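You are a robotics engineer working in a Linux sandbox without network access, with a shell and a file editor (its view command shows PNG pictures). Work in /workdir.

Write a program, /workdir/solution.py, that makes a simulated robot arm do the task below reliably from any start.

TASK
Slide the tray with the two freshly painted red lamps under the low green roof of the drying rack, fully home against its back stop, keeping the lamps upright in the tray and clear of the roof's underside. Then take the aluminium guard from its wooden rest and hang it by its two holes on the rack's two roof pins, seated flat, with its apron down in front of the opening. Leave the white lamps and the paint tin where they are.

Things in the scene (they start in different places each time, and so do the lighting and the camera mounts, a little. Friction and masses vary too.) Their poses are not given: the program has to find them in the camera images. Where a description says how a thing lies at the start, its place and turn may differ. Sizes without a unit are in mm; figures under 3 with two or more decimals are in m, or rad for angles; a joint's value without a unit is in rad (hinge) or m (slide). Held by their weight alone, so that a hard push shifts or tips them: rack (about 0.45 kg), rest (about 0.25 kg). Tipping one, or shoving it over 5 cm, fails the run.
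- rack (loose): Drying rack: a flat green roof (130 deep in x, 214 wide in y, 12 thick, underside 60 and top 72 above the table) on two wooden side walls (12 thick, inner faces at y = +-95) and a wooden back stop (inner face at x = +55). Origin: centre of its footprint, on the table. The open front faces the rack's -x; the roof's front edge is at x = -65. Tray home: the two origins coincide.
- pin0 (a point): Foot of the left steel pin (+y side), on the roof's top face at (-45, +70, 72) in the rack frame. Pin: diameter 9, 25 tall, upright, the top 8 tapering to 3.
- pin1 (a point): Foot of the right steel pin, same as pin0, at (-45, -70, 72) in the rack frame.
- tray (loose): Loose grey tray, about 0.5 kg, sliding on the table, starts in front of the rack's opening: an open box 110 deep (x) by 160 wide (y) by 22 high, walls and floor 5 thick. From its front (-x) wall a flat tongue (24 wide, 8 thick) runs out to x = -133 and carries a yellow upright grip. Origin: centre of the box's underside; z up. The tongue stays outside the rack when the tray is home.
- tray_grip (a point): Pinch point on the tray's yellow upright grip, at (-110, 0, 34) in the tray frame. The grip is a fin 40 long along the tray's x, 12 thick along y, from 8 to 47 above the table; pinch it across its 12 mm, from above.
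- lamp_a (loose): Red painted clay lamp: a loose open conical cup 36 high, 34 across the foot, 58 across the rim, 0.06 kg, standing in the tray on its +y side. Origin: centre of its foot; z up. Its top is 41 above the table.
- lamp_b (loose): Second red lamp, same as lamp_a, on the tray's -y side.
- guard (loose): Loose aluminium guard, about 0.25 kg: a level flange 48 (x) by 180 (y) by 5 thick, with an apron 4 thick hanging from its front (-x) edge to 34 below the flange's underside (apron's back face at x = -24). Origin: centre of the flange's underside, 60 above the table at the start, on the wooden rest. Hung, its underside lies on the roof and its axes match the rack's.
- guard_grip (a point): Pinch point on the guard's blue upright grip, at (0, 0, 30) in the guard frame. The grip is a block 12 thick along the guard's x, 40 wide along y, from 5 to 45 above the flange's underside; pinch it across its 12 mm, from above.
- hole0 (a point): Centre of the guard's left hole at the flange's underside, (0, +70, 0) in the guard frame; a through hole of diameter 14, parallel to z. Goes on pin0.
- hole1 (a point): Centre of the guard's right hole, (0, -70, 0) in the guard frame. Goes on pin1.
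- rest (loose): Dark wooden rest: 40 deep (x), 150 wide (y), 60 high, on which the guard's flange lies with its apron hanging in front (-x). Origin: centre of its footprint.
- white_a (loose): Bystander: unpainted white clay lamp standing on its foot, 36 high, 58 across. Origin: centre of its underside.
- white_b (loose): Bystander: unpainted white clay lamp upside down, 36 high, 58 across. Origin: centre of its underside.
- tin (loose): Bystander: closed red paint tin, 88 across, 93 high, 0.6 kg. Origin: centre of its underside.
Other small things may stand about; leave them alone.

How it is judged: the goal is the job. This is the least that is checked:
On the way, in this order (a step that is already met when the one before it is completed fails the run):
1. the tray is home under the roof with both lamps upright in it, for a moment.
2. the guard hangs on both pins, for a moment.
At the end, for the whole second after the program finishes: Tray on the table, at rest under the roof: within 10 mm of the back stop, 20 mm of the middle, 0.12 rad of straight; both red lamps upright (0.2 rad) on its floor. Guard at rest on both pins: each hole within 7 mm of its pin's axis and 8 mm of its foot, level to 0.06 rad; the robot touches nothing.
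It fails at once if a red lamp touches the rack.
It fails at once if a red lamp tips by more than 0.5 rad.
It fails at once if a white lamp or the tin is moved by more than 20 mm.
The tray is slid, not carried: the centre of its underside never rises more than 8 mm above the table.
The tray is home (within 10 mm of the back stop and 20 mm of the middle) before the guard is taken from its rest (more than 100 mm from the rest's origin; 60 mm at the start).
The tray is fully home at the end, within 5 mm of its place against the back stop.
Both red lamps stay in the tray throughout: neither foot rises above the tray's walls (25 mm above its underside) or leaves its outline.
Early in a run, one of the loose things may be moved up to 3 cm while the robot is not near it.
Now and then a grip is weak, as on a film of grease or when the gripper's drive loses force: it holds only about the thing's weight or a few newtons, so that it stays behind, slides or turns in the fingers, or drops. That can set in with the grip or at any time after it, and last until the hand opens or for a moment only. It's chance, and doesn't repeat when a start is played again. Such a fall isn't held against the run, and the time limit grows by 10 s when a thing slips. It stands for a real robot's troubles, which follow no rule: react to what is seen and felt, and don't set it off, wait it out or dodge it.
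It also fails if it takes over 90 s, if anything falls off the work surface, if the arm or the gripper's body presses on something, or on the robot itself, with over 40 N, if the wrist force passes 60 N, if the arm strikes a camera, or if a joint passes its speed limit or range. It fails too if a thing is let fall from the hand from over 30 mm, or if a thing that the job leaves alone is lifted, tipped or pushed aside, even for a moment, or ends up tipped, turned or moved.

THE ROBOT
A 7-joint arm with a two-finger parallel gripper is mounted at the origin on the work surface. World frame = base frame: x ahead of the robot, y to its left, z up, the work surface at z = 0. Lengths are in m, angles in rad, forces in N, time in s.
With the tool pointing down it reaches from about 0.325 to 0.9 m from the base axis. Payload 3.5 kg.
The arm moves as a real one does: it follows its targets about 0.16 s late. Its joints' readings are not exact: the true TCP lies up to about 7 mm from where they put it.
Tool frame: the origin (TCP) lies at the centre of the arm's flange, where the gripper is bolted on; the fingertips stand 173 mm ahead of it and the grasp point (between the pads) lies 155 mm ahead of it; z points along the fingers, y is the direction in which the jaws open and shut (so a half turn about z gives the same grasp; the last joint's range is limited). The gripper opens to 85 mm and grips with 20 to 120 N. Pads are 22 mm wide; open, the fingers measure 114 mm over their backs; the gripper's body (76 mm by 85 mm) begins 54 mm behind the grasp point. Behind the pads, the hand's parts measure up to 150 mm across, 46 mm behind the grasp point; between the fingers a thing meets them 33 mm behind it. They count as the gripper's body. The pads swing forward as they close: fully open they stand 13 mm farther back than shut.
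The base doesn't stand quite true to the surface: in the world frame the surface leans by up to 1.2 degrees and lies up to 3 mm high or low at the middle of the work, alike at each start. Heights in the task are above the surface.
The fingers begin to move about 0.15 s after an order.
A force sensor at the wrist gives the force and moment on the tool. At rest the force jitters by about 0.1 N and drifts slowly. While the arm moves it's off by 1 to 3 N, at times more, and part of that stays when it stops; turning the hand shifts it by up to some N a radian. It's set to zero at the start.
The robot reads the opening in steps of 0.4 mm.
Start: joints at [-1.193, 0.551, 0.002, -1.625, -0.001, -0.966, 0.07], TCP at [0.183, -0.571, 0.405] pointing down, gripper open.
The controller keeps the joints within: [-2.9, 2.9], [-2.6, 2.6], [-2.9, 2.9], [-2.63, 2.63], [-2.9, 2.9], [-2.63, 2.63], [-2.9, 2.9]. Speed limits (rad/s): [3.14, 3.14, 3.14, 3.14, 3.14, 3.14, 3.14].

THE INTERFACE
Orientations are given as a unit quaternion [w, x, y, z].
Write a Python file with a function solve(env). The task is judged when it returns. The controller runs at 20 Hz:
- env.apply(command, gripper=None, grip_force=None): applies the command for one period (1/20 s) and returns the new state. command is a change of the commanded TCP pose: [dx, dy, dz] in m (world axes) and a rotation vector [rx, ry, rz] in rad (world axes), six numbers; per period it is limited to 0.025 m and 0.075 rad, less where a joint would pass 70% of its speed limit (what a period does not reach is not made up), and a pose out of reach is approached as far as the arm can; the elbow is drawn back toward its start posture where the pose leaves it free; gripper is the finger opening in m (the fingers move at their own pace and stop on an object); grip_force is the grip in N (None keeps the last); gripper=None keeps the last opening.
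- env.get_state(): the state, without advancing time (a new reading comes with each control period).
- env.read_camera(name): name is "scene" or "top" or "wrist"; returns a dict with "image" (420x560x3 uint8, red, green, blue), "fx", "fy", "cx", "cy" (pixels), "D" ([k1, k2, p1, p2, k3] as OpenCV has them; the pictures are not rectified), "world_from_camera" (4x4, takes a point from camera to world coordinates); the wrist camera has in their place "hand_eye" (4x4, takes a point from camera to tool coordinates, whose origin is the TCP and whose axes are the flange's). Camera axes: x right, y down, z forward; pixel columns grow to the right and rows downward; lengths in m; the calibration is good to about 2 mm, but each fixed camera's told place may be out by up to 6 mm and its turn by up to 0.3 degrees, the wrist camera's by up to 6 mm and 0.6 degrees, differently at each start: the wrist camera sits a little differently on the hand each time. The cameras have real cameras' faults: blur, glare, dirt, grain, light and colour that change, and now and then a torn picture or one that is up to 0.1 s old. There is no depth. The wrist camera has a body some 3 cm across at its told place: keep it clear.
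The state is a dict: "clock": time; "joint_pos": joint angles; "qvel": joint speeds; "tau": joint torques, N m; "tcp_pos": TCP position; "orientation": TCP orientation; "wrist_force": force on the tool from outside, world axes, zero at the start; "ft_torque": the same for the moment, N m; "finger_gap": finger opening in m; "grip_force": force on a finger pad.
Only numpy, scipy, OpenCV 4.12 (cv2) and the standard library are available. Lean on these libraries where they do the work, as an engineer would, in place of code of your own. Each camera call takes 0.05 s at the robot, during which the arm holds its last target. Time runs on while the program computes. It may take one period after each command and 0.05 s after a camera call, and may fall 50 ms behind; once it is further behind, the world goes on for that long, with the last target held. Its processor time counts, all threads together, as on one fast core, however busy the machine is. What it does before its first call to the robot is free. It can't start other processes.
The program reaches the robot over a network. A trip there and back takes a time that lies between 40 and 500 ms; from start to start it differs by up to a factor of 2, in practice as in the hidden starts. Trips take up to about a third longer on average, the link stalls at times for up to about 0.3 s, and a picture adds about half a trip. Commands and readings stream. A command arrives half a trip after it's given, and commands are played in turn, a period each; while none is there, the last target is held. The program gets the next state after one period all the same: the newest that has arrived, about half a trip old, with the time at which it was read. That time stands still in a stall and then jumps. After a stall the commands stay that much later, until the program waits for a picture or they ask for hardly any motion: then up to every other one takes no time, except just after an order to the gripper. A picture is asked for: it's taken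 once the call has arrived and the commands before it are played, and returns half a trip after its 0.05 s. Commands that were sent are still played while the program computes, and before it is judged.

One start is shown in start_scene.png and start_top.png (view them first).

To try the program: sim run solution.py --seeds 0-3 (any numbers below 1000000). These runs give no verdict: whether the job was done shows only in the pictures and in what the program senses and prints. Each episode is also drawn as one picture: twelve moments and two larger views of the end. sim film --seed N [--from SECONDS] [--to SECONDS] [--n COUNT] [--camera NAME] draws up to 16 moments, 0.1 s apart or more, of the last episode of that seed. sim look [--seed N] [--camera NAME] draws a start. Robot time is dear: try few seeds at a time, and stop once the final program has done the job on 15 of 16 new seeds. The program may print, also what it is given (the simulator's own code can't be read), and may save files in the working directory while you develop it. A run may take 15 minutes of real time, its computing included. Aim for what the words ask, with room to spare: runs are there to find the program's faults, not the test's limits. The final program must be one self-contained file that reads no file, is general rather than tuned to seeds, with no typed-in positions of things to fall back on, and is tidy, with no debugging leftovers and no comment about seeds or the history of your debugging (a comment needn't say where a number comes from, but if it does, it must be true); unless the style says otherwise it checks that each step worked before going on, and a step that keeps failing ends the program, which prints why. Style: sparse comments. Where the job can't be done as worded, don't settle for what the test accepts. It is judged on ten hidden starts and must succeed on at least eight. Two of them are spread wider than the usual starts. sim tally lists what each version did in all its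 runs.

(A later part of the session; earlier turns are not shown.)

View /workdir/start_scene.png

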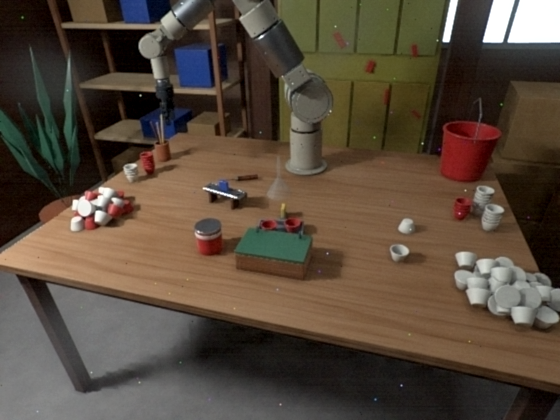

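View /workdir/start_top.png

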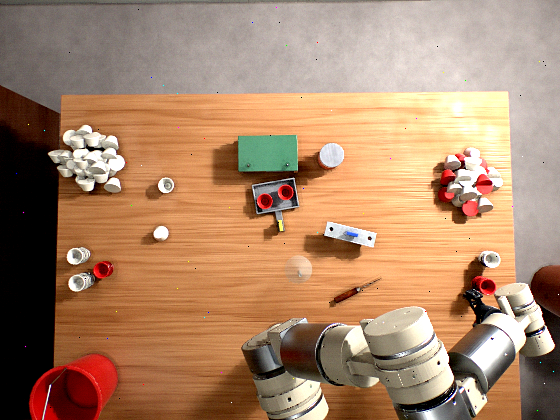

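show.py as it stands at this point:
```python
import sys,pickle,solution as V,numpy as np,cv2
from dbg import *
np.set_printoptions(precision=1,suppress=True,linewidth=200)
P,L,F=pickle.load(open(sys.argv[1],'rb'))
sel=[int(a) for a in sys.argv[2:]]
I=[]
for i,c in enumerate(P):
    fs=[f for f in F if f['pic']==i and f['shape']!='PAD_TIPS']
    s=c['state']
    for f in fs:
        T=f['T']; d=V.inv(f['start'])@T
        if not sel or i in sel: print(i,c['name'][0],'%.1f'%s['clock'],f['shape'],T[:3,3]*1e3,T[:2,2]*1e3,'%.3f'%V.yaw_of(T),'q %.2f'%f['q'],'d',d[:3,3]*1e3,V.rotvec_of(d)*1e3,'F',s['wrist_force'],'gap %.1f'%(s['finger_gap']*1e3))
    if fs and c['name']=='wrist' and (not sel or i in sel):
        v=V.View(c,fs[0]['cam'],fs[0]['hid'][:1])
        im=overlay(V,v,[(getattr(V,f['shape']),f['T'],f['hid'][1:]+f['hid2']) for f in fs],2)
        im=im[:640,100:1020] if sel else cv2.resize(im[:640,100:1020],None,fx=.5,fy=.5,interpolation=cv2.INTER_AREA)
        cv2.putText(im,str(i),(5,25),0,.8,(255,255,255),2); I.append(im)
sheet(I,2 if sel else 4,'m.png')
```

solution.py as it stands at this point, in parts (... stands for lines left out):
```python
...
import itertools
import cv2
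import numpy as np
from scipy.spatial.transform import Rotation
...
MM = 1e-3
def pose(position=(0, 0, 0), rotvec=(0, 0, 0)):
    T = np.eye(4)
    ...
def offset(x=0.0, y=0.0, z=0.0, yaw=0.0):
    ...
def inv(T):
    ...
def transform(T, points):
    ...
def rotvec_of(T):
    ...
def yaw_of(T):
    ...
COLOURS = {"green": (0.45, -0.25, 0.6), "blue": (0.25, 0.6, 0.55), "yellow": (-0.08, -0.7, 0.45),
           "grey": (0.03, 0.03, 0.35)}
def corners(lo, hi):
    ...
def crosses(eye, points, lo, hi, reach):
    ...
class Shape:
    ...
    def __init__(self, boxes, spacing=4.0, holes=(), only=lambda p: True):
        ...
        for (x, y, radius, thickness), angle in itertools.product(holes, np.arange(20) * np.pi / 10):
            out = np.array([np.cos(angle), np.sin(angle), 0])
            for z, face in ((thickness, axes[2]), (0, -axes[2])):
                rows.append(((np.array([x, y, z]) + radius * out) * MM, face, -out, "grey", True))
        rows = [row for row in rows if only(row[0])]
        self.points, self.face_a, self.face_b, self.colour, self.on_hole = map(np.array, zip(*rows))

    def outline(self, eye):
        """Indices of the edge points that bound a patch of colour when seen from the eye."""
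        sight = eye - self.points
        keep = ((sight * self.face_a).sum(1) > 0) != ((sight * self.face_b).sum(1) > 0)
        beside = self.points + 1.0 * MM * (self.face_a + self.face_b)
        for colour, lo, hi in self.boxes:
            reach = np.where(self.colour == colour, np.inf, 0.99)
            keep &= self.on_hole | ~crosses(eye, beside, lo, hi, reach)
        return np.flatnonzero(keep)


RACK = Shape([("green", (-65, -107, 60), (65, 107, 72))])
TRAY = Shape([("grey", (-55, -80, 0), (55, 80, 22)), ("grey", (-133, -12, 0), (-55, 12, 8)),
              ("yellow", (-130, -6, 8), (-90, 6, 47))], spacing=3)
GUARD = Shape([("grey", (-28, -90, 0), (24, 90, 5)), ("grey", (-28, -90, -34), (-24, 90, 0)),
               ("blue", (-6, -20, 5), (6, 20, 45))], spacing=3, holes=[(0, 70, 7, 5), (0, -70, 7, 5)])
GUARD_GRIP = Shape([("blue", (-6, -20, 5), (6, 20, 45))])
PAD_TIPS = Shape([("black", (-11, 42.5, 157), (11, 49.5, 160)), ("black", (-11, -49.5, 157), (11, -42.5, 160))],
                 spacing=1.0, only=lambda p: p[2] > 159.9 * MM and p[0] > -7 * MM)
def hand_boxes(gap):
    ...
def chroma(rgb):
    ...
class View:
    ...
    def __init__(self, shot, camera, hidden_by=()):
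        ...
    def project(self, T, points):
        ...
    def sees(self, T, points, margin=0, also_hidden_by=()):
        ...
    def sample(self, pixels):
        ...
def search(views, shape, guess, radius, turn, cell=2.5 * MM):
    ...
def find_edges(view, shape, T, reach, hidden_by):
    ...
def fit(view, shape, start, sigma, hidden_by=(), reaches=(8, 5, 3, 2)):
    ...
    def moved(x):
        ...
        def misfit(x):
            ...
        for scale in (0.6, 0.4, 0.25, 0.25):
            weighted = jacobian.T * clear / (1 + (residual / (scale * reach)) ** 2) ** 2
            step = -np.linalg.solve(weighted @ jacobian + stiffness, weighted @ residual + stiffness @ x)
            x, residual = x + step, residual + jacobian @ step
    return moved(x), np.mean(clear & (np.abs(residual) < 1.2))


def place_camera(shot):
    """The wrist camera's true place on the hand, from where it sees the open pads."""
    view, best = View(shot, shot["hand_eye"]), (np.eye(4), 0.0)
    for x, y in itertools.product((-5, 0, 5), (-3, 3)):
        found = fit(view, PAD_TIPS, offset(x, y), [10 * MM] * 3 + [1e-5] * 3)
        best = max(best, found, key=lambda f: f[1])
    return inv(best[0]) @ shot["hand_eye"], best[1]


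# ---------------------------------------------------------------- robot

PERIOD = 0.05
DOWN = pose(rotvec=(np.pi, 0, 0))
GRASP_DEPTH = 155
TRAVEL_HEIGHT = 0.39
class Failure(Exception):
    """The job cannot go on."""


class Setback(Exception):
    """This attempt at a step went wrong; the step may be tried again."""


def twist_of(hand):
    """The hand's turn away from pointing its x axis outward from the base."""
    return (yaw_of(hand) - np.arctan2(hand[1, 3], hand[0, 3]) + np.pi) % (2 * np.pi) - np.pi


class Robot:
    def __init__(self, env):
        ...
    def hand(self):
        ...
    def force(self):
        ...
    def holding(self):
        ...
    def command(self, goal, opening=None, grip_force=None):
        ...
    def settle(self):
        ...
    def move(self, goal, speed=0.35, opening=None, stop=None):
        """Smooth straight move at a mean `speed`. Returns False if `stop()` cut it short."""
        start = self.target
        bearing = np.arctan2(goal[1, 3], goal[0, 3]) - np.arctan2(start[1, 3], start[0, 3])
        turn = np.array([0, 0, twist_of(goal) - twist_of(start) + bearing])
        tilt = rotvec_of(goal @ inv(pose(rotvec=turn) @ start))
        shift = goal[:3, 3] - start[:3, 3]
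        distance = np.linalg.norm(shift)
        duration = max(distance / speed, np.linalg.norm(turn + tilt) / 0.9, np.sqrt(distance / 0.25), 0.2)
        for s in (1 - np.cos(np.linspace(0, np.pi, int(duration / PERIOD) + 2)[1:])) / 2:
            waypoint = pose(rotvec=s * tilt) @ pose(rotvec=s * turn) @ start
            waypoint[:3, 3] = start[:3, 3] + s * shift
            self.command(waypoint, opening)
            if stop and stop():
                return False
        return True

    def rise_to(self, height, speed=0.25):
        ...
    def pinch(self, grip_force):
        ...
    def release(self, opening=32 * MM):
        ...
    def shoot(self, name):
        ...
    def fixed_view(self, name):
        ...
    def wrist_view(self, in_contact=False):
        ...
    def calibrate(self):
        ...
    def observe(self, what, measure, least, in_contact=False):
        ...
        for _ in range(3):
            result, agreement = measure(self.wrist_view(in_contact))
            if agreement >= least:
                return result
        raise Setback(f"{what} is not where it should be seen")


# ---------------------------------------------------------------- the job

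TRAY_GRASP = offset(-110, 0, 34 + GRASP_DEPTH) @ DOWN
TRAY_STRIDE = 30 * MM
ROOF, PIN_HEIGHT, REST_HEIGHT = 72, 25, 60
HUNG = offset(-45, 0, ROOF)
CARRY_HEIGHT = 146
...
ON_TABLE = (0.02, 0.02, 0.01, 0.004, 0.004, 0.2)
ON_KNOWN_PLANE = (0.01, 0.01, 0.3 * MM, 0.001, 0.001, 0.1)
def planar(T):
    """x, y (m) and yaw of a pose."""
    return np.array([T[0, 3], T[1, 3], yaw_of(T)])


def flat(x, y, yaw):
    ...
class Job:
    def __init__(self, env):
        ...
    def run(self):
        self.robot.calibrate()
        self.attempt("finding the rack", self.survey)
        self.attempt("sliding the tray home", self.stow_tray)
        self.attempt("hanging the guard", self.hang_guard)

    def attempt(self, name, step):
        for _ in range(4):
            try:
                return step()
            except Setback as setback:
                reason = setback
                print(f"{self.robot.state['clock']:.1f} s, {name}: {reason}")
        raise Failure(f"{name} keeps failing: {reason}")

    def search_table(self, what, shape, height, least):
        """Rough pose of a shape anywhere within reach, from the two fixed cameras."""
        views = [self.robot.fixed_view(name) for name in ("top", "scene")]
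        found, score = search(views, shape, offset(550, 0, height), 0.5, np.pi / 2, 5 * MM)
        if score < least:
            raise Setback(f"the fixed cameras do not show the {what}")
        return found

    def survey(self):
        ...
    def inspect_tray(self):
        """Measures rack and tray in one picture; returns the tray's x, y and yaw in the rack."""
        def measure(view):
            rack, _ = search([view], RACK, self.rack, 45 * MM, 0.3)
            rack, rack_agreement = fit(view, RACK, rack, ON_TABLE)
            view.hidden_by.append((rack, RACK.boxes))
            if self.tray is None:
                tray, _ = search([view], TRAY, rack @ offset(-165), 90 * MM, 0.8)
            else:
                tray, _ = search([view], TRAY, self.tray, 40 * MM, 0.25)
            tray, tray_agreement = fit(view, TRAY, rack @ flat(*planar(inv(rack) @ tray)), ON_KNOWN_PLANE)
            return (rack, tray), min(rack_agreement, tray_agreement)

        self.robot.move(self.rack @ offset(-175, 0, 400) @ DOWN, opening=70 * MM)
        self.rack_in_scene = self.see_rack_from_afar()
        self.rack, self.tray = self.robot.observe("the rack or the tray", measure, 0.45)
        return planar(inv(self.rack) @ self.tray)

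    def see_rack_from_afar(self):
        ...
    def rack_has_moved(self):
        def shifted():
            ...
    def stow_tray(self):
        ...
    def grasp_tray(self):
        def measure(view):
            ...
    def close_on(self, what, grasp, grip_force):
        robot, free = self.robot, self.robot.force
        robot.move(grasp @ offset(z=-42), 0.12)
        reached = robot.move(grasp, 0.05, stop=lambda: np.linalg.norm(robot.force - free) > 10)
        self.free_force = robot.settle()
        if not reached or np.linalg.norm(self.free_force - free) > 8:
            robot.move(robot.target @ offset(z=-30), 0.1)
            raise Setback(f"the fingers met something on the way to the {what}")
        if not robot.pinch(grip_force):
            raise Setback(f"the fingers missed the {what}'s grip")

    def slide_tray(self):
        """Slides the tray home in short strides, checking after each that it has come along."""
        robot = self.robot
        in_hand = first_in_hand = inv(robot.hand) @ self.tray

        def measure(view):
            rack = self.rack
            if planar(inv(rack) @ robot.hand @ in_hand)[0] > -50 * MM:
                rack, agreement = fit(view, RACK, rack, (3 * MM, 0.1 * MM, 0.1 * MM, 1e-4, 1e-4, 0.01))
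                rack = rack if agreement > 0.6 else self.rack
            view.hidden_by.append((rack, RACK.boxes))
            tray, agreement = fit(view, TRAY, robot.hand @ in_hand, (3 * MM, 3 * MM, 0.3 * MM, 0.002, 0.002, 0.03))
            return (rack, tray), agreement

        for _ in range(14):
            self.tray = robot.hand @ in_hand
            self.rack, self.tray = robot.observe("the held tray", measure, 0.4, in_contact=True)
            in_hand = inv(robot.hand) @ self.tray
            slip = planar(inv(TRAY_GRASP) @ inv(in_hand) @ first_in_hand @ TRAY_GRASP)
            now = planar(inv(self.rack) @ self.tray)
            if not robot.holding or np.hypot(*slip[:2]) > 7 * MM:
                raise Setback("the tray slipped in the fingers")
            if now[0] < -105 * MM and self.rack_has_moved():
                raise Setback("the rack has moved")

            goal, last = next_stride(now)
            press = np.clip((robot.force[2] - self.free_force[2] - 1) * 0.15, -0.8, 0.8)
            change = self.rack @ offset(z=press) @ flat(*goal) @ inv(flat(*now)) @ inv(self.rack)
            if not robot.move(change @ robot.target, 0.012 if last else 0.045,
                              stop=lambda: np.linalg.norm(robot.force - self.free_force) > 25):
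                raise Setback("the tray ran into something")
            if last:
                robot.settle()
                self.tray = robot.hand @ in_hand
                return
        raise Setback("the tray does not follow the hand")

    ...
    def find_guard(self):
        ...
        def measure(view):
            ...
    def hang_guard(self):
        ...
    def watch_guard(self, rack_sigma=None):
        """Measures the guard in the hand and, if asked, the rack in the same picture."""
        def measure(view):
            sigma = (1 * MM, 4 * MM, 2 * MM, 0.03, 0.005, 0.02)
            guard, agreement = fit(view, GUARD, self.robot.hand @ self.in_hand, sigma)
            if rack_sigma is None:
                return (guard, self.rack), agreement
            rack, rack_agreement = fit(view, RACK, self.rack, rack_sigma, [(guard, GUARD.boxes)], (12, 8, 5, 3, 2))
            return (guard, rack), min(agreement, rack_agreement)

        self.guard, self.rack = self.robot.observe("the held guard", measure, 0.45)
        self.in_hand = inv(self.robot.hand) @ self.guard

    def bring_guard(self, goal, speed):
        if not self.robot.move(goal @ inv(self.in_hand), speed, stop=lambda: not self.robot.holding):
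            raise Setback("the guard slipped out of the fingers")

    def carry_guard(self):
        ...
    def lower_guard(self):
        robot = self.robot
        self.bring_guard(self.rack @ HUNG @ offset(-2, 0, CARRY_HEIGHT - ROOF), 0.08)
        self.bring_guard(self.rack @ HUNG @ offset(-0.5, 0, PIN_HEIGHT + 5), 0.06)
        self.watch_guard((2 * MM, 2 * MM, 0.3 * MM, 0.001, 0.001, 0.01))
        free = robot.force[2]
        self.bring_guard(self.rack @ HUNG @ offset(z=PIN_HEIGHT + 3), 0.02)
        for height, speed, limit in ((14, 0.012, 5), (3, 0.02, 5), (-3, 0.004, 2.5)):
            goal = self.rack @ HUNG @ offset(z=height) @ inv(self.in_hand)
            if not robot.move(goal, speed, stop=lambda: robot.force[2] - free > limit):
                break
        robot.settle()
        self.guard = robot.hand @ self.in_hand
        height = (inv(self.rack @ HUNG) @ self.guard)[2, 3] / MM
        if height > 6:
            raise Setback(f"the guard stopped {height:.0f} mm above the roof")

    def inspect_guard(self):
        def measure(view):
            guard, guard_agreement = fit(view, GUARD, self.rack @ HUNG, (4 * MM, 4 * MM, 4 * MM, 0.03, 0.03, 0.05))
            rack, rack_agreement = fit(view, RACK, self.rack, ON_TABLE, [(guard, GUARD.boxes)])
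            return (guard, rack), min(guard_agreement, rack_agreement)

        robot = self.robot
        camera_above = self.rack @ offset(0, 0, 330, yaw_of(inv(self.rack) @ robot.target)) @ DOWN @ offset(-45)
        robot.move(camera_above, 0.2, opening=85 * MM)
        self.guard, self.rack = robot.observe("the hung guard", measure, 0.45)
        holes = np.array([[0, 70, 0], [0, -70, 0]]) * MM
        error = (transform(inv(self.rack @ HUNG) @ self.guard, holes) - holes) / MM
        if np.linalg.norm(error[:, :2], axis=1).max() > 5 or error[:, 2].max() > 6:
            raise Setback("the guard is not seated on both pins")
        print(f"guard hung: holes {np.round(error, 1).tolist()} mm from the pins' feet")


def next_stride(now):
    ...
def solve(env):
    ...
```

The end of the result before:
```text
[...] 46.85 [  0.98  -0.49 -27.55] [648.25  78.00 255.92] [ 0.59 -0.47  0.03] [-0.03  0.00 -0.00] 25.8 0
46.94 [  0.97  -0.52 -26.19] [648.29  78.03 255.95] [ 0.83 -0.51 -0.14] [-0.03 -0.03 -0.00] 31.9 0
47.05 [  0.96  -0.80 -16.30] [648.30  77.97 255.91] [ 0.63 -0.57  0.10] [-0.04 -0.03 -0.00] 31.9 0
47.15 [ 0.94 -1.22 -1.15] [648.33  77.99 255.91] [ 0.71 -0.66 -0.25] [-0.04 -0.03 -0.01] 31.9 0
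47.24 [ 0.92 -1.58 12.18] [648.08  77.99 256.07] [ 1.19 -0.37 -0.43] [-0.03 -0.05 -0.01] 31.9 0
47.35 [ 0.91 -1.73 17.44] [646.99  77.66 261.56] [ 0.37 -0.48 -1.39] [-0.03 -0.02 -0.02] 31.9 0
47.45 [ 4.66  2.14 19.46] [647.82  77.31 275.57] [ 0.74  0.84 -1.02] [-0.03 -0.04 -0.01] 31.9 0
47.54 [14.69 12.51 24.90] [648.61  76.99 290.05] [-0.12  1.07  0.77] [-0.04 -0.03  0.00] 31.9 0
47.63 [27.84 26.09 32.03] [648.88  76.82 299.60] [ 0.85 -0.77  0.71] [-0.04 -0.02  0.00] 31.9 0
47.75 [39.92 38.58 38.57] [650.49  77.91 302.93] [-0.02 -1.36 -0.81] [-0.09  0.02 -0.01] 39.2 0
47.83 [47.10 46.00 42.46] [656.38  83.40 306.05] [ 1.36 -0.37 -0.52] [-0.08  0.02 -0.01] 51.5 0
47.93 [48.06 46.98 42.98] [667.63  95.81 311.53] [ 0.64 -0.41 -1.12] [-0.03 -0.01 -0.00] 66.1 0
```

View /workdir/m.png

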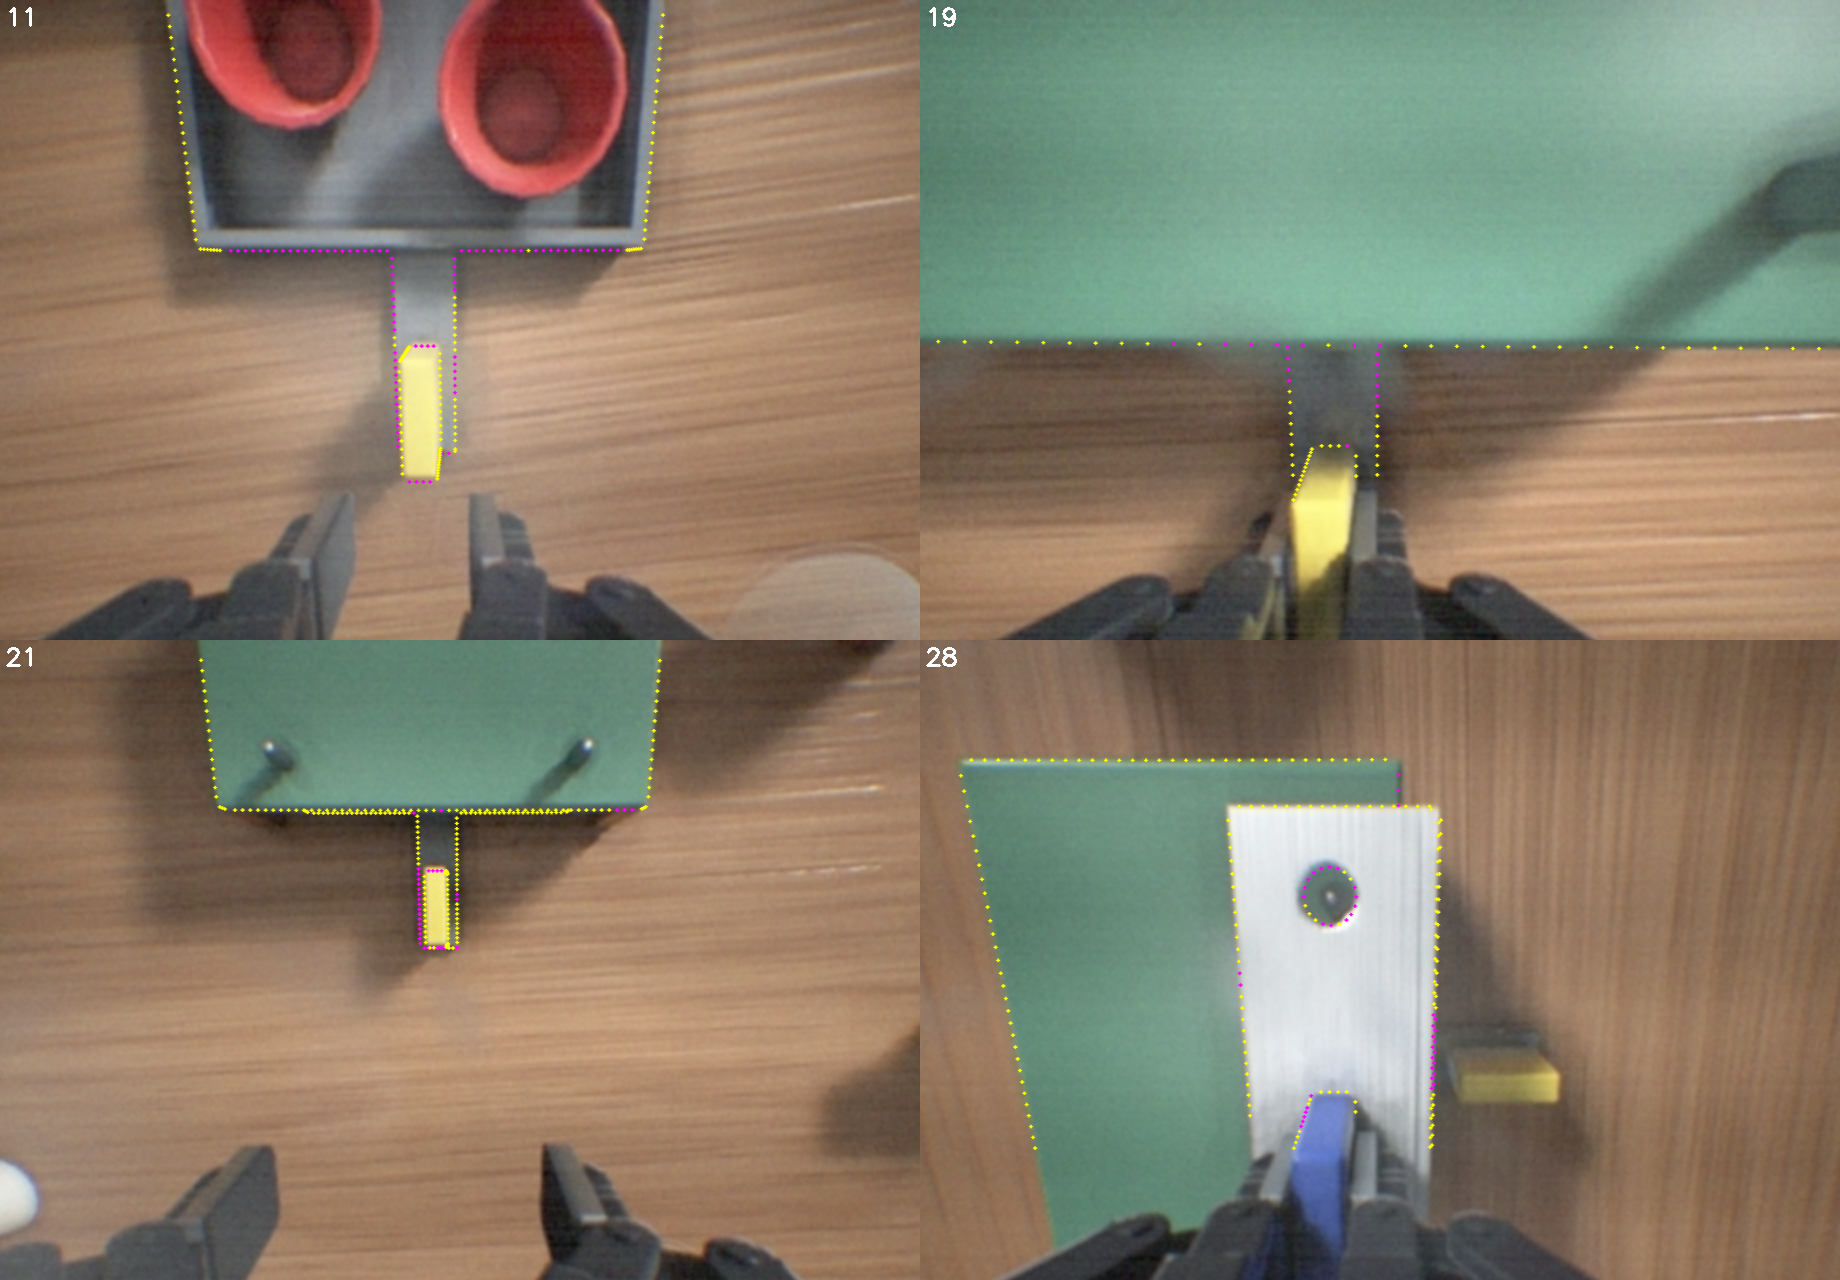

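```bash
cd /workdir; python3 - <<'E'
s=open('task.py').read()
a=s.index('# ---------------------------------------------------------------- the job')
head=s[:a]
head=head.replace('''        """Smooth straight move at a mean `speed`. Returns False if `stop()` cut it short."""
        start = self.target
        bearing = np.arctan2(goal[1, 3], goal[0, 3]) - np.arctan2(start[1, 3], start[0, 3])
        turn = np.array([0, 0, twist_of(goal) - twist_of(start) + bearing])
        tilt = rotvec_of(goal @ inv(pose(rotvec=turn) @ start))
        shift = goal[:3, 3] - start[:3, 3]
        distance = np.linalg.norm(shift)
''','''        """Smooth move, curving round the base, at a mean `speed`. Returns False if `stop()` cut it short."""
        start = self.target
        sweep = np.array([0, 0, bearing_of(goal) - bearing_of(start)])
        turn = sweep + [0, 0, twist_of(goal) - twist_of(start)]
        tilt = rotvec_of(goal @ inv(pose(rotvec=turn) @ start))
        shift = transform(pose(rotvec=-sweep), goal[:3, 3]) - start[:3, 3]
        distance = np.linalg.norm(goal[:3, 3] - start[:3, 3])
''').replace('''            waypoint[:3, 3] = start[:3, 3] + s * shift
''','''            waypoint[:3, 3] = transform(pose(rotvec=s * sweep), start[:3, 3] + s * shift)
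''').replace('''def twist_of(hand):''','''def bearing_of(T):
    return np.arctan2(T[1, 3], T[0, 3])


def twist_of(hand):''').replace('np.arctan2(hand[1, 3], hand[0, 3])','bearing_of(hand)')
open('robot.py','w').write(head.rstrip()+'\n')
v=open('vision.py').read()
v=v.replace('''def place_camera(shot):
    """The wrist camera's true place on the hand, from where it sees the open pads."""
    view, best = View(shot, shot["hand_eye"]), (np.eye(4), 0.0)
    for x, y in itertools.product((-5, 0, 5), (-3, 3)):
        found = fit(view, PAD_TIPS, offset(x, y), [10 * MM] * 3 + [1e-5] * 3)
        best = max(best, found, key=lambda f: f[1])
    return inv(best[0]) @ shot["hand_eye"], best[1]
''','''def best_fit(view, shape, starts, sigma, margin=0.0):
    """The best of the fits from several starts; the first start's stands unless beaten by `margin`."""
    fits = [fit(view, shape, start, sigma) for start in starts]
    best = max(fits, key=lambda found: found[1])
    return best if best[1] > fits[0][1] + margin else fits[0]


def place_camera(shot):
    """The wrist camera's true place on the hand, from where it sees the open pads."""
    starts = [offset(x, y) for x in (0, -5, 5) for y in (0, -4, 4)]
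    pads, agreement = best_fit(View(shot, shot["hand_eye"]), PAD_TIPS, starts, [10 * MM] * 3 + [1e-5] * 3)
    return inv(pads) @ shot["hand_eye"], agreement
''')
v=v.replace('''    def outline(self, eye):''','''    def cover(self, T, margin=3 * MM):
        """The shape at T as something that hides others, with a margin for its blurred border."""
        return T, [(colour, lo - margin, hi + margin) for colour, lo, hi in self.boxes]

    def outline(self, eye):''')
open('vision.py','w').write(v)
E
cat > task.py <<'E'


# ---------------------------------------------------------------- the job

GRIP_FORCE = 50
TRAY_GRASP = offset(-110, 0, 34 + GRASP_DEPTH) @ DOWN
TRAY_STRIDE = 30 * MM
GUARD_GRASPS = [offset(0, 0, 30 + GRASP_DEPTH, turn) @ DOWN for turn in (np.pi / 2, -np.pi / 2)]
ROOF, PIN_HEIGHT, REST_HEIGHT, CARRY_HEIGHT = 72, 25, 60, 150
HUNG = offset(-45, 0, ROOF)
HOLES = np.array([[0, 70, 0], [0, -70, 0]]) * MM
# A guard that has fallen on a flat surface leans on its apron's foot and its flange's back edge.
LEANING = pose((0, 0, 14 * MM), (0, np.arctan2(34, 48), 0))

# How far a fit may move from its start: along x, y, z (m) and about them (rad).
ON_TABLE = (0.02, 0.02, 0.01, 0.004, 0.004, 0.2)
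ON_KNOWN_PLANE = (0.01, 0.01, 0.3 * MM, 0.001, 0.001, 0.1)
ANY_WAY = (0.02, 0.02, 0.02, 0.2, 0.2, 0.2)


def planar(T):
    """x, y (m) and yaw of a pose."""
    return np.array([T[0, 3], T[1, 3], yaw_of(T)])


def flat(x, y, yaw):
    return pose((x, y, 0), (0, 0, yaw))


def next_stride(now):
    """The tray's next x, y and yaw in the rack frame: line up outside, go in, meet the back stop."""
    x, y, yaw = now
    if x > -12 * MM:
        return np.array([2.5 * MM, y, 0])
    if x > -118 * MM or (abs(y) < 8 * MM and abs(yaw) < 0.04):
        return np.array([min(x + TRAY_STRIDE, -6 * MM), y / 2, 0])
    mouth = np.array([-130 * MM, np.clip(y, -4 * MM, 4 * MM), 0])
    swing = np.linalg.norm((mouth - now) * [1, 1, 0.11])
    x, y, yaw = now + (mouth - now) * min(1, TRAY_STRIDE / swing)
    clear_of_walls = -(75 + 55 * np.cos(yaw) + 80 * abs(np.sin(yaw))) * MM
    return np.array([min(x, clear_of_walls), y, yaw])


class Job:
    def __init__(self, env):
        self.robot = Robot(env)
        self.rack = self.tray = self.guard = None
        self.earlier_scene = self.guard_in_hand = self.free_force = None

    def run(self):
        self.robot.calibrate()
        self.attempt("finding the rack", self.find_rack)
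        self.attempt("sliding the tray home", self.stow_tray)
        self.attempt("hanging the guard", self.hang_guard)
        self.attempt("keeping the tray home", self.recheck_tray)
        x, y, yaw = self.tray_in_rack()
        print(f"done: tray {-x / MM:.1f} mm from the back stop, {y / MM:.1f} mm aside, turned {yaw:.3f} rad; "
              f"holes {self.hole_errors().round(1).tolist()} mm from the pins' feet")

    def attempt(self, name, step):
        for _ in range(4):
            try:
                return step()
            except Setback as setback:
                reason = setback
                print(f"{self.robot.state['clock']:.1f} s, {name}: {reason}")
        raise Failure(f"{name} keeps failing: {reason}")

    def search_table(self, what, shape, height, least):
        """Rough pose of a shape anywhere within reach, from the two fixed cameras."""
        views = [self.robot.fixed_view(name) for name in ("top", "scene")]
        found, score = search(views, shape, offset(550, 0, height), 0.5, np.pi / 2, 5 * MM)
        if score < least:
            raise Setback(f"the fixed cameras do not show the {what}")
        return found

    def close_on(self, what, grasp):
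        robot, free = self.robot, self.robot.force
        robot.move(grasp @ offset(z=-42), 0.12)
        reached = robot.move(grasp, 0.04, stop=lambda: np.linalg.norm(robot.force - free) > 10)
        self.free_force = robot.settle()
        if not reached or np.linalg.norm(self.free_force - free) > 8:
            robot.move(robot.target @ offset(z=-45), 0.1)
            raise Setback(f"the fingers met something on the way to the {what}")
        if not robot.pinch(GRIP_FORCE):
            raise Setback(f"the fingers missed the {what}'s grip")

    # The rack

    def find_rack(self):
        self.rack = self.search_table("rack", RACK, 0, 0.2)

    def covers(self):
        """What may hide the tray: the roof, and the guard once it is hung."""
        return [RACK.cover(self.rack)] + ([] if self.guard is None else [GUARD.cover(self.guard)])

    def rack_has_moved(self):
        def locate(view):
            found, _ = search([view], RACK, self.rack, 50 * MM, 0.2, 4 * MM)
            return fit(view, RACK, found, ON_KNOWN_PLANE, reaches=(4, 3, 2))

        before, agreement = locate(self.earlier_scene)
        for _ in range(2):
            now, new_agreement = locate(self.robot.fixed_view("scene"))
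            x, y, yaw = planar(inv(before) @ now)
            if min(agreement, new_agreement) < 0.6 or (np.hypot(x, y) < 5 * MM and abs(yaw) < 0.06):
                return False
        return True

    # The tray

    def tray_in_rack(self):
        return planar(inv(self.rack) @ self.tray)

    def tray_is_home(self, gap):
        x, y, yaw = self.tray_in_rack()
        return x > -gap and abs(y) < 14 * MM and abs(yaw) < 0.08

    def stow_tray(self):
        self.inspect_tray()
        if not self.tray_is_home(2.5 * MM):
            self.push_tray()
            self.inspect_tray()
        if not self.tray_is_home(2.5 * MM):
            raise Setback("the tray is not home")

    def recheck_tray(self):
        if not self.tray_is_home(3.5 * MM):
            self.push_tray()
            self.inspect_rack()
        if not (self.tray_is_home(3.5 * MM) and self.guard_is_hung()):
            raise Setback("the tray is not home or the guard has come off")

    def inspect_tray(self):
        """Measures the rack and the tray in one picture."""
        def measure(view):
            rack, _ = search([view], RACK, self.rack, 45 * MM, 0.3)
            rack, rack_agreement = fit(view, RACK, rack, ON_TABLE)
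            view.hidden_by.append(RACK.cover(rack))
            if self.tray is None:
                tray, _ = search([view], TRAY, rack @ offset(-165), 90 * MM, 0.8)
            else:
                tray, _ = search([view], TRAY, self.tray, 45 * MM, 0.25)
            tray, tray_agreement = fit(view, TRAY, rack @ flat(*planar(inv(rack) @ tray)), ON_KNOWN_PLANE)
            return (rack, tray), min(rack_agreement, tray_agreement)

        outside = 160 if self.tray is None else -self.tray_in_rack()[0] / MM
        self.robot.move(self.rack @ offset(-120 - 0.35 * outside, 0, 350 + 0.35 * outside) @ DOWN, opening=70 * MM)
        if outside > 100:
            self.earlier_scene = self.robot.fixed_view("scene")
        self.rack, self.tray = self.robot.observe("the rack or the tray", measure, 0.5)

    def push_tray(self):
        def measure(view):
            view.hidden_by += self.covers()
            tray, _ = search([view], TRAY, self.tray, 40 * MM, 0.15)
            return best_fit(view, TRAY, [self.tray, tray], (0.01, 0.01, 1.5 * MM, 0.001, 0.001, 0.05))

        robot = self.robot
        robot.move(self.tray @ offset(z=75) @ TRAY_GRASP, 0.2, opening=32 * MM)
        self.tray = robot.observe("the tray", measure, 0.45)
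        try:
            self.close_on("tray", self.tray @ TRAY_GRASP)
            self.slide_tray()
        finally:
            robot.release()
            robot.rise_to(self.rack[2, 3] + 0.265)

    def slide_tray(self):
        """Slides the tray home in short strides, checking after each that it has come along."""
        robot = self.robot
        in_hand = first_in_hand = inv(robot.hand) @ self.tray

        def measure(view):
            if self.tray_in_rack()[0] > -25 * MM and self.guard is None:
                rack, agreement = fit(view, RACK, self.rack, (3 * MM, 0.1 * MM, 0.1 * MM, 1e-4, 1e-4, 0.003))
                if agreement > 0.6:
                    self.rack = rack
            view.hidden_by += self.covers()
            starts = [robot.hand @ in_hand @ offset(-lag) for lag in range(0, 31, 5)]
            return best_fit(view, TRAY, starts, (3 * MM, 3 * MM, 0.3 * MM, 0.001, 0.001, 0.03), margin=0.03)

        pushes = 0
        for _ in range(16):
            self.tray = robot.observe("the held tray", measure, 0.4, in_contact=True)
            in_hand, now = inv(robot.hand) @ self.tray, self.tray_in_rack()
            slip = inv(TRAY_GRASP) @ inv(in_hand) @ first_in_hand @ TRAY_GRASP
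            if not robot.holding or np.hypot(*slip[:2, 3]) > 6 * MM:
                raise Setback("the tray slipped in the fingers")
            if pushes > 1 or (pushes and now[0] > -1.5 * MM):
                return
            if now[0] < -115 * MM and self.rack_has_moved():
                raise Setback("the rack has moved")

            goal = next_stride(now)
            pushes += goal[0] > 0
            # A light pressure keeps the tray on the table, whichever way that leans.
            ease = np.clip(0.06 * (robot.force[2] - self.free_force[2] - 2), -0.5, 1.0)
            change = self.rack @ offset(z=ease) @ flat(*goal) @ inv(flat(*now)) @ inv(self.rack)
            unhindered = robot.move(change @ robot.target, 0.012 if pushes else 0.045,
                                    stop=lambda: np.linalg.norm(robot.force - self.free_force) > 30)
            self.tray = robot.target @ in_hand
            if not unhindered:
                raise Setback("the tray ran into something")
        raise Setback("the tray does not follow the hand")

    # The guard

    def hole_errors(self):
        """Each hole's offset from its pin's foot, in mm."""
        return (transform(inv(self.rack @ HUNG) @ self.guard, HOLES) - HOLES) / MM

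    def guard_is_hung(self):
        errors = self.hole_errors()
        return np.hypot(errors[:, 0], errors[:, 1]).max() < 5.5 and errors[:, 2].max() < 7

    def hang_guard(self):
        if not self.robot.holding:
            self.find_guard()
            if self.guard_is_hung():
                return self.inspect_rack()
            self.pick_guard()
        self.carry_guard()
        self.lower_guard()
        self.let_go()
        self.inspect_rack()
        if not self.guard_is_hung():
            raise Setback("the guard is not seated on both pins")

    def let_go(self):
        self.robot.release()
        self.robot.move(self.robot.target @ offset(z=-45), 0.1)

    def find_guard(self):
        """Finds the guard on its rest at first, and later wherever it was left or has fallen."""
        robot, table = self.robot, self.rack[2, 3]
        if self.guard is None:
            lies, radius = [offset(z=REST_HEIGHT)], 45 * MM
            x, y = self.search_table("guard", GUARD_GRIP, REST_HEIGHT, 0.08)[:2, 3]
        else:
            lies = [offset(z=z) for z in (REST_HEIGHT, ROOF, ROOF + PIN_HEIGHT)] + [LEANING, offset(z=ROOF) @ LEANING]
            (x, y), radius = self.guard[:2, 3], 130 * MM

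        def measure(view):
            grip, _ = search([view], GUARD_GRIP, pose((x, y, table + 45 * MM)), radius, np.pi / 2, 3 * MM)
            starts = []
            for lie in lies:
                guess = pose((*grip[:2, 3], table)) @ lie
                found, _ = search([view], GUARD, guess, 35 * MM, np.pi if lie[2, 0] else np.pi / 2, 3 * MM)
                starts += [found] if lie[2, 0] else [found, found @ offset(-4, yaw=np.pi)]
            return best_fit(view, GUARD, starts, ON_TABLE if len(lies) == 1 else ANY_WAY, margin=0.1)

        robot.rise_to(TRAVEL_HEIGHT)
        robot.move(pose((x, y, TRAVEL_HEIGHT)) @ offset(0, 30, 20, -np.pi / 2) @ DOWN, opening=70 * MM)
        self.guard = robot.observe("the guard", measure, 0.5)

    def pick_guard(self):
        robot = self.robot
        if self.guard[2, 2] < np.cos(0.9):
            raise Failure("the guard lies with its grip out of the hand's reach")
        grasp = min(GUARD_GRASPS, key=lambda g: max(abs(twist_of(T @ g)) for T in (self.guard, self.rack @ HUNG)))
        sigma = ON_TABLE if self.guard[2, 2] > np.cos(0.03) else ANY_WAY
        above = self.guard @ offset(z=70) @ grasp
        if abs(twist_of(above) - twist_of(robot.target)) > 1.2:
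            robot.move(pose((0, 0, TRAVEL_HEIGHT - above[2, 3])) @ above)
        robot.move(above, 0.2, opening=34 * MM)
        self.guard = robot.observe("the guard", lambda view: fit(view, GUARD, self.guard, sigma), 0.5)
        self.close_on("guard", self.guard @ grasp)
        self.guard_in_hand = inv(robot.hand) @ self.guard

        self.bring_guard(offset(z=10) @ self.guard, 0.03)
        lying = self.guard
        if self.watch_guard() > 4 * MM:
            self.bring_guard(lying, 0.02)
            self.let_go()
            raise Setback("the guard slipped in the fingers as it was lifted")

    def watch_guard(self, rack_sigma=None):
        """Measures the guard in the hand and, if asked, the rack in the same picture.
        Returns how far the guard has slipped since it was last measured."""
        def measure(view):
            expected = robot.hand @ self.guard_in_hand
            starts = [expected @ offset(z=-drop) for drop in range(0, 33, 8)]
            guard, agreement = best_fit(view, GUARD, starts, (1 * MM, 5 * MM, 4 * MM, 0.15, 0.005, 0.02), margin=0.05)
            slip = inv(expected) @ guard
            if np.linalg.norm(rotvec_of(slip)) < 0.05:
                guard, agreement = fit(view, GUARD, expected @ pose(slip[:3, 3]),
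                                       (1 * MM, 2 * MM, 2 * MM, 0.002, 0.002, 0.02), reaches=(3, 2))
            if rack_sigma is None:
                return (guard, self.rack), agreement
            rack, rack_agreement = fit(view, RACK, self.rack, rack_sigma, [GUARD.cover(guard, 1.5 * MM)],
                                       (12, 8, 5, 3, 2))
            return (guard, rack), min(agreement, rack_agreement)

        robot, before = self.robot, self.guard_in_hand
        self.guard, self.rack = robot.observe("the held guard", measure, 0.45)
        self.guard_in_hand = inv(robot.hand) @ self.guard
        return np.linalg.norm((self.guard_in_hand - before)[:3, 3])

    def bring_guard(self, goal, speed, stop=lambda: False):
        robot = self.robot
        arrived = robot.move(goal @ inv(self.guard_in_hand), speed, stop=lambda: stop() or not robot.holding)
        if not robot.holding:
            self.guard = robot.hand @ self.guard_in_hand
            robot.release()
            raise Setback("the guard slipped out of the fingers")
        return arrived

    def carry_guard(self):
        guard = self.robot.target @ self.guard_in_hand
        self.bring_guard(offset(z=CARRY_HEIGHT - (inv(self.rack) @ guard)[2, 3] / MM) @ guard, 0.1)
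        self.bring_guard(self.rack @ offset(0, 0, CARRY_HEIGHT), 0.18)
        self.watch_guard(ON_TABLE)

    def lower_guard(self):
        def above_pins(height, x=0):
            return self.rack @ HUNG @ offset(x, 0, height)

        robot = self.robot
        self.bring_guard(above_pins(CARRY_HEIGHT - ROOF, -2), 0.08)
        self.bring_guard(above_pins(PIN_HEIGHT + 7, -0.5), 0.06)
        self.watch_guard((2 * MM, 2 * MM, 0.3 * MM, 0.001, 0.001, 0.01))
        free = robot.force[2]
        for height, speed, limit in ((PIN_HEIGHT + 4, 0.02, 5), (14, 0.01, 5), (5, 0.02, 5), (-4, 0.003, 2.5)):
            if not self.bring_guard(above_pins(height), speed, stop=lambda: robot.force[2] - free > limit):
                break
        robot.settle()
        self.guard = robot.hand @ self.guard_in_hand
        height = self.hole_errors()[:, 2].mean()
        if height > 10:
            raise Setback(f"the guard stopped {height:.0f} mm above the roof")

    def inspect_rack(self):
        """Measures the rack, the guard on it and the tray under it in one picture."""
        def measure(view):
            guard, guard_agreement = fit(view, GUARD, self.rack @ HUNG, (4 * MM, 4 * MM, 4 * MM, 0.03, 0.03, 0.05))
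            rack, rack_agreement = fit(view, RACK, self.rack, ON_TABLE, [GUARD.cover(guard)])
            view.hidden_by += [RACK.cover(rack), GUARD.cover(guard)]
            starts = [rack @ flat(*self.tray_in_rack()) @ offset(-gap) for gap in (0, 6, 12, 18)]
            tray, tray_agreement = best_fit(view, TRAY, starts, ON_KNOWN_PLANE, margin=0.05)
            return (rack, guard, tray), min(guard_agreement, rack_agreement, tray_agreement)

        robot = self.robot
        turn = np.copysign(np.pi / 2, yaw_of(inv(self.rack) @ robot.target))
        robot.move(self.rack @ offset(-45, 0, 345, turn) @ DOWN @ offset(-45, -15), 0.2, opening=85 * MM)
        self.rack, self.guard, self.tray = robot.observe("the hung guard", measure, 0.4)


def solve(env):
    try:
        Job(env).run()
    except Failure as failure:
        print("stopped:", failure)
E
python3 - <<'E'
s=open('/workdir/task.py').read()
s=s.replace('''        self.bring_guard(offset(z=10) @ self.guard, 0.03)
        lying = self.guard
''','''        lying = self.guard
        self.bring_guard(offset(z=10) @ lying, 0.03)
''')
open('/workdir/task.py','w').write(s)
E
cat > mk.sh <<'E'
cat vision.py robot.py task.py > solution.py; cat solution.py wrap.py $1 > dev.py
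E
python3 - <<'E'
s=open('/workdir/show.py').read()
s=s.replace("    s=c['state']\n","    s=c['state']\n    if '-a' not in flags and c['name']=='wrist': fs=[max([f for f in fs if f['shape']==n][::1],key=lambda f:f['q']+(.5 if len(f['reaches'])==2 else 0)) for n in sorted({f['shape'] for f in fs})]\n")
s=s.replace("sel=[int(a) for a in sys.argv[2:]]","flags=[a for a in sys.argv[2:] if a[0]=='-']; sel=[int(a) for a in sys.argv[2:] if a[0]!='-']")
open('/workdir/show.py','w').write(s)
E
sh mk.sh; sim run dev.py --seeds 10-13
```

```text
seed 10: ran (30.08 s, 1.93 s of it while the program computed)
  peaks (forces smoothed over 0.04 s; joint_speed as a share of its limit): {'wrist_N': 12.04, 'joint_speed': 0.26}
  printed:
    23.5 s, sliding the tray home: the rack or the tray is not where it should be seen
    25.1 s, sliding the tray home: the rack or the tray is not where it should be seen
    26.9 s, sliding the tray home: the rack or the tray is not where it should be seen
    28.6 s, sliding the tray home: the rack or the tray is not where it should be seen
    stopped: sliding the tray home keeps failing: the rack or the tray is not where it should be seen
    end 28.65
    data/r_11384.pkl
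seed 11: ran (30.87 s, 1.78 s of it while the program computed)
  peaks (forces smoothed over 0.04 s; joint_speed as a share of its limit): {'wrist_N': 17.88, 'joint_speed': 0.27}
  printed:
    24.2 s, sliding the tray home: the rack or the tray is not where it should be seen
    25.9 s, sliding the tray home: the rack or the tray is not where it should be seen
    27.7 s, sliding the tray home: the rack or the tray is not where it should be seen
    29.4 s, sliding the tray home: the rack or the tray is not where it should be seen
    stopped: sliding the tray home keeps failing: the rack or the tray is not where it should be seen
    end 29.4833
    data/r_8549.pkl
seed 12: ran (29.43 s, 1.95 s of it while the program computed)
  peaks (forces smoothed over 0.04 s; joint_speed as a share of its limit): {'wrist_N': 10.93, 'joint_speed': 0.28}
  printed:
    23.1 s, sliding the tray home: the rack or the tray is not where it should be seen
    24.7 s, sliding the tray home: the rack or the tray is not where it should be seen
    26.3 s, sliding the tray home: the rack or the tray is not where it should be seen
    27.9 s, sliding the tray home: the rack or the tray is not where it should be seen
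    stopped: sliding the tray home keeps failing: the rack or the tray is not where it should be seen
    end 28.05
    data/r_9565.pkl
seed 13: ran (31.52 s, 1.96 s of it while the program computed)
  peaks (forces smoothed over 0.04 s; joint_speed as a share of its limit): {'wrist_N': 15.54, 'joint_speed': 0.27}
  printed:
    25.1 s, sliding the tray home: the rack or the tray is not where it should be seen
    26.7 s, sliding the tray home: the rack or the tray is not where it should be seen
    28.4 s, sliding the tray home: the rack or the tray is not where it should be seen
    30.1 s, sliding the tray home: the rack or the tray is not where it should be seen
    stopped: sliding the tray home keeps failing: the rack or the tray is not where it should be seen
    end 30.125
    data/r_11449.pkl
seed 10 drawn, picture: /workdir/pics/film_8_10.png
seed 11 drawn, picture: /workdir/pics/film_8_11.png
seed 12 drawn, picture: /workdir/pics/film_8_12.png
seed 13 drawn, picture: /workdir/pics/film_8_13.png
4 run
```

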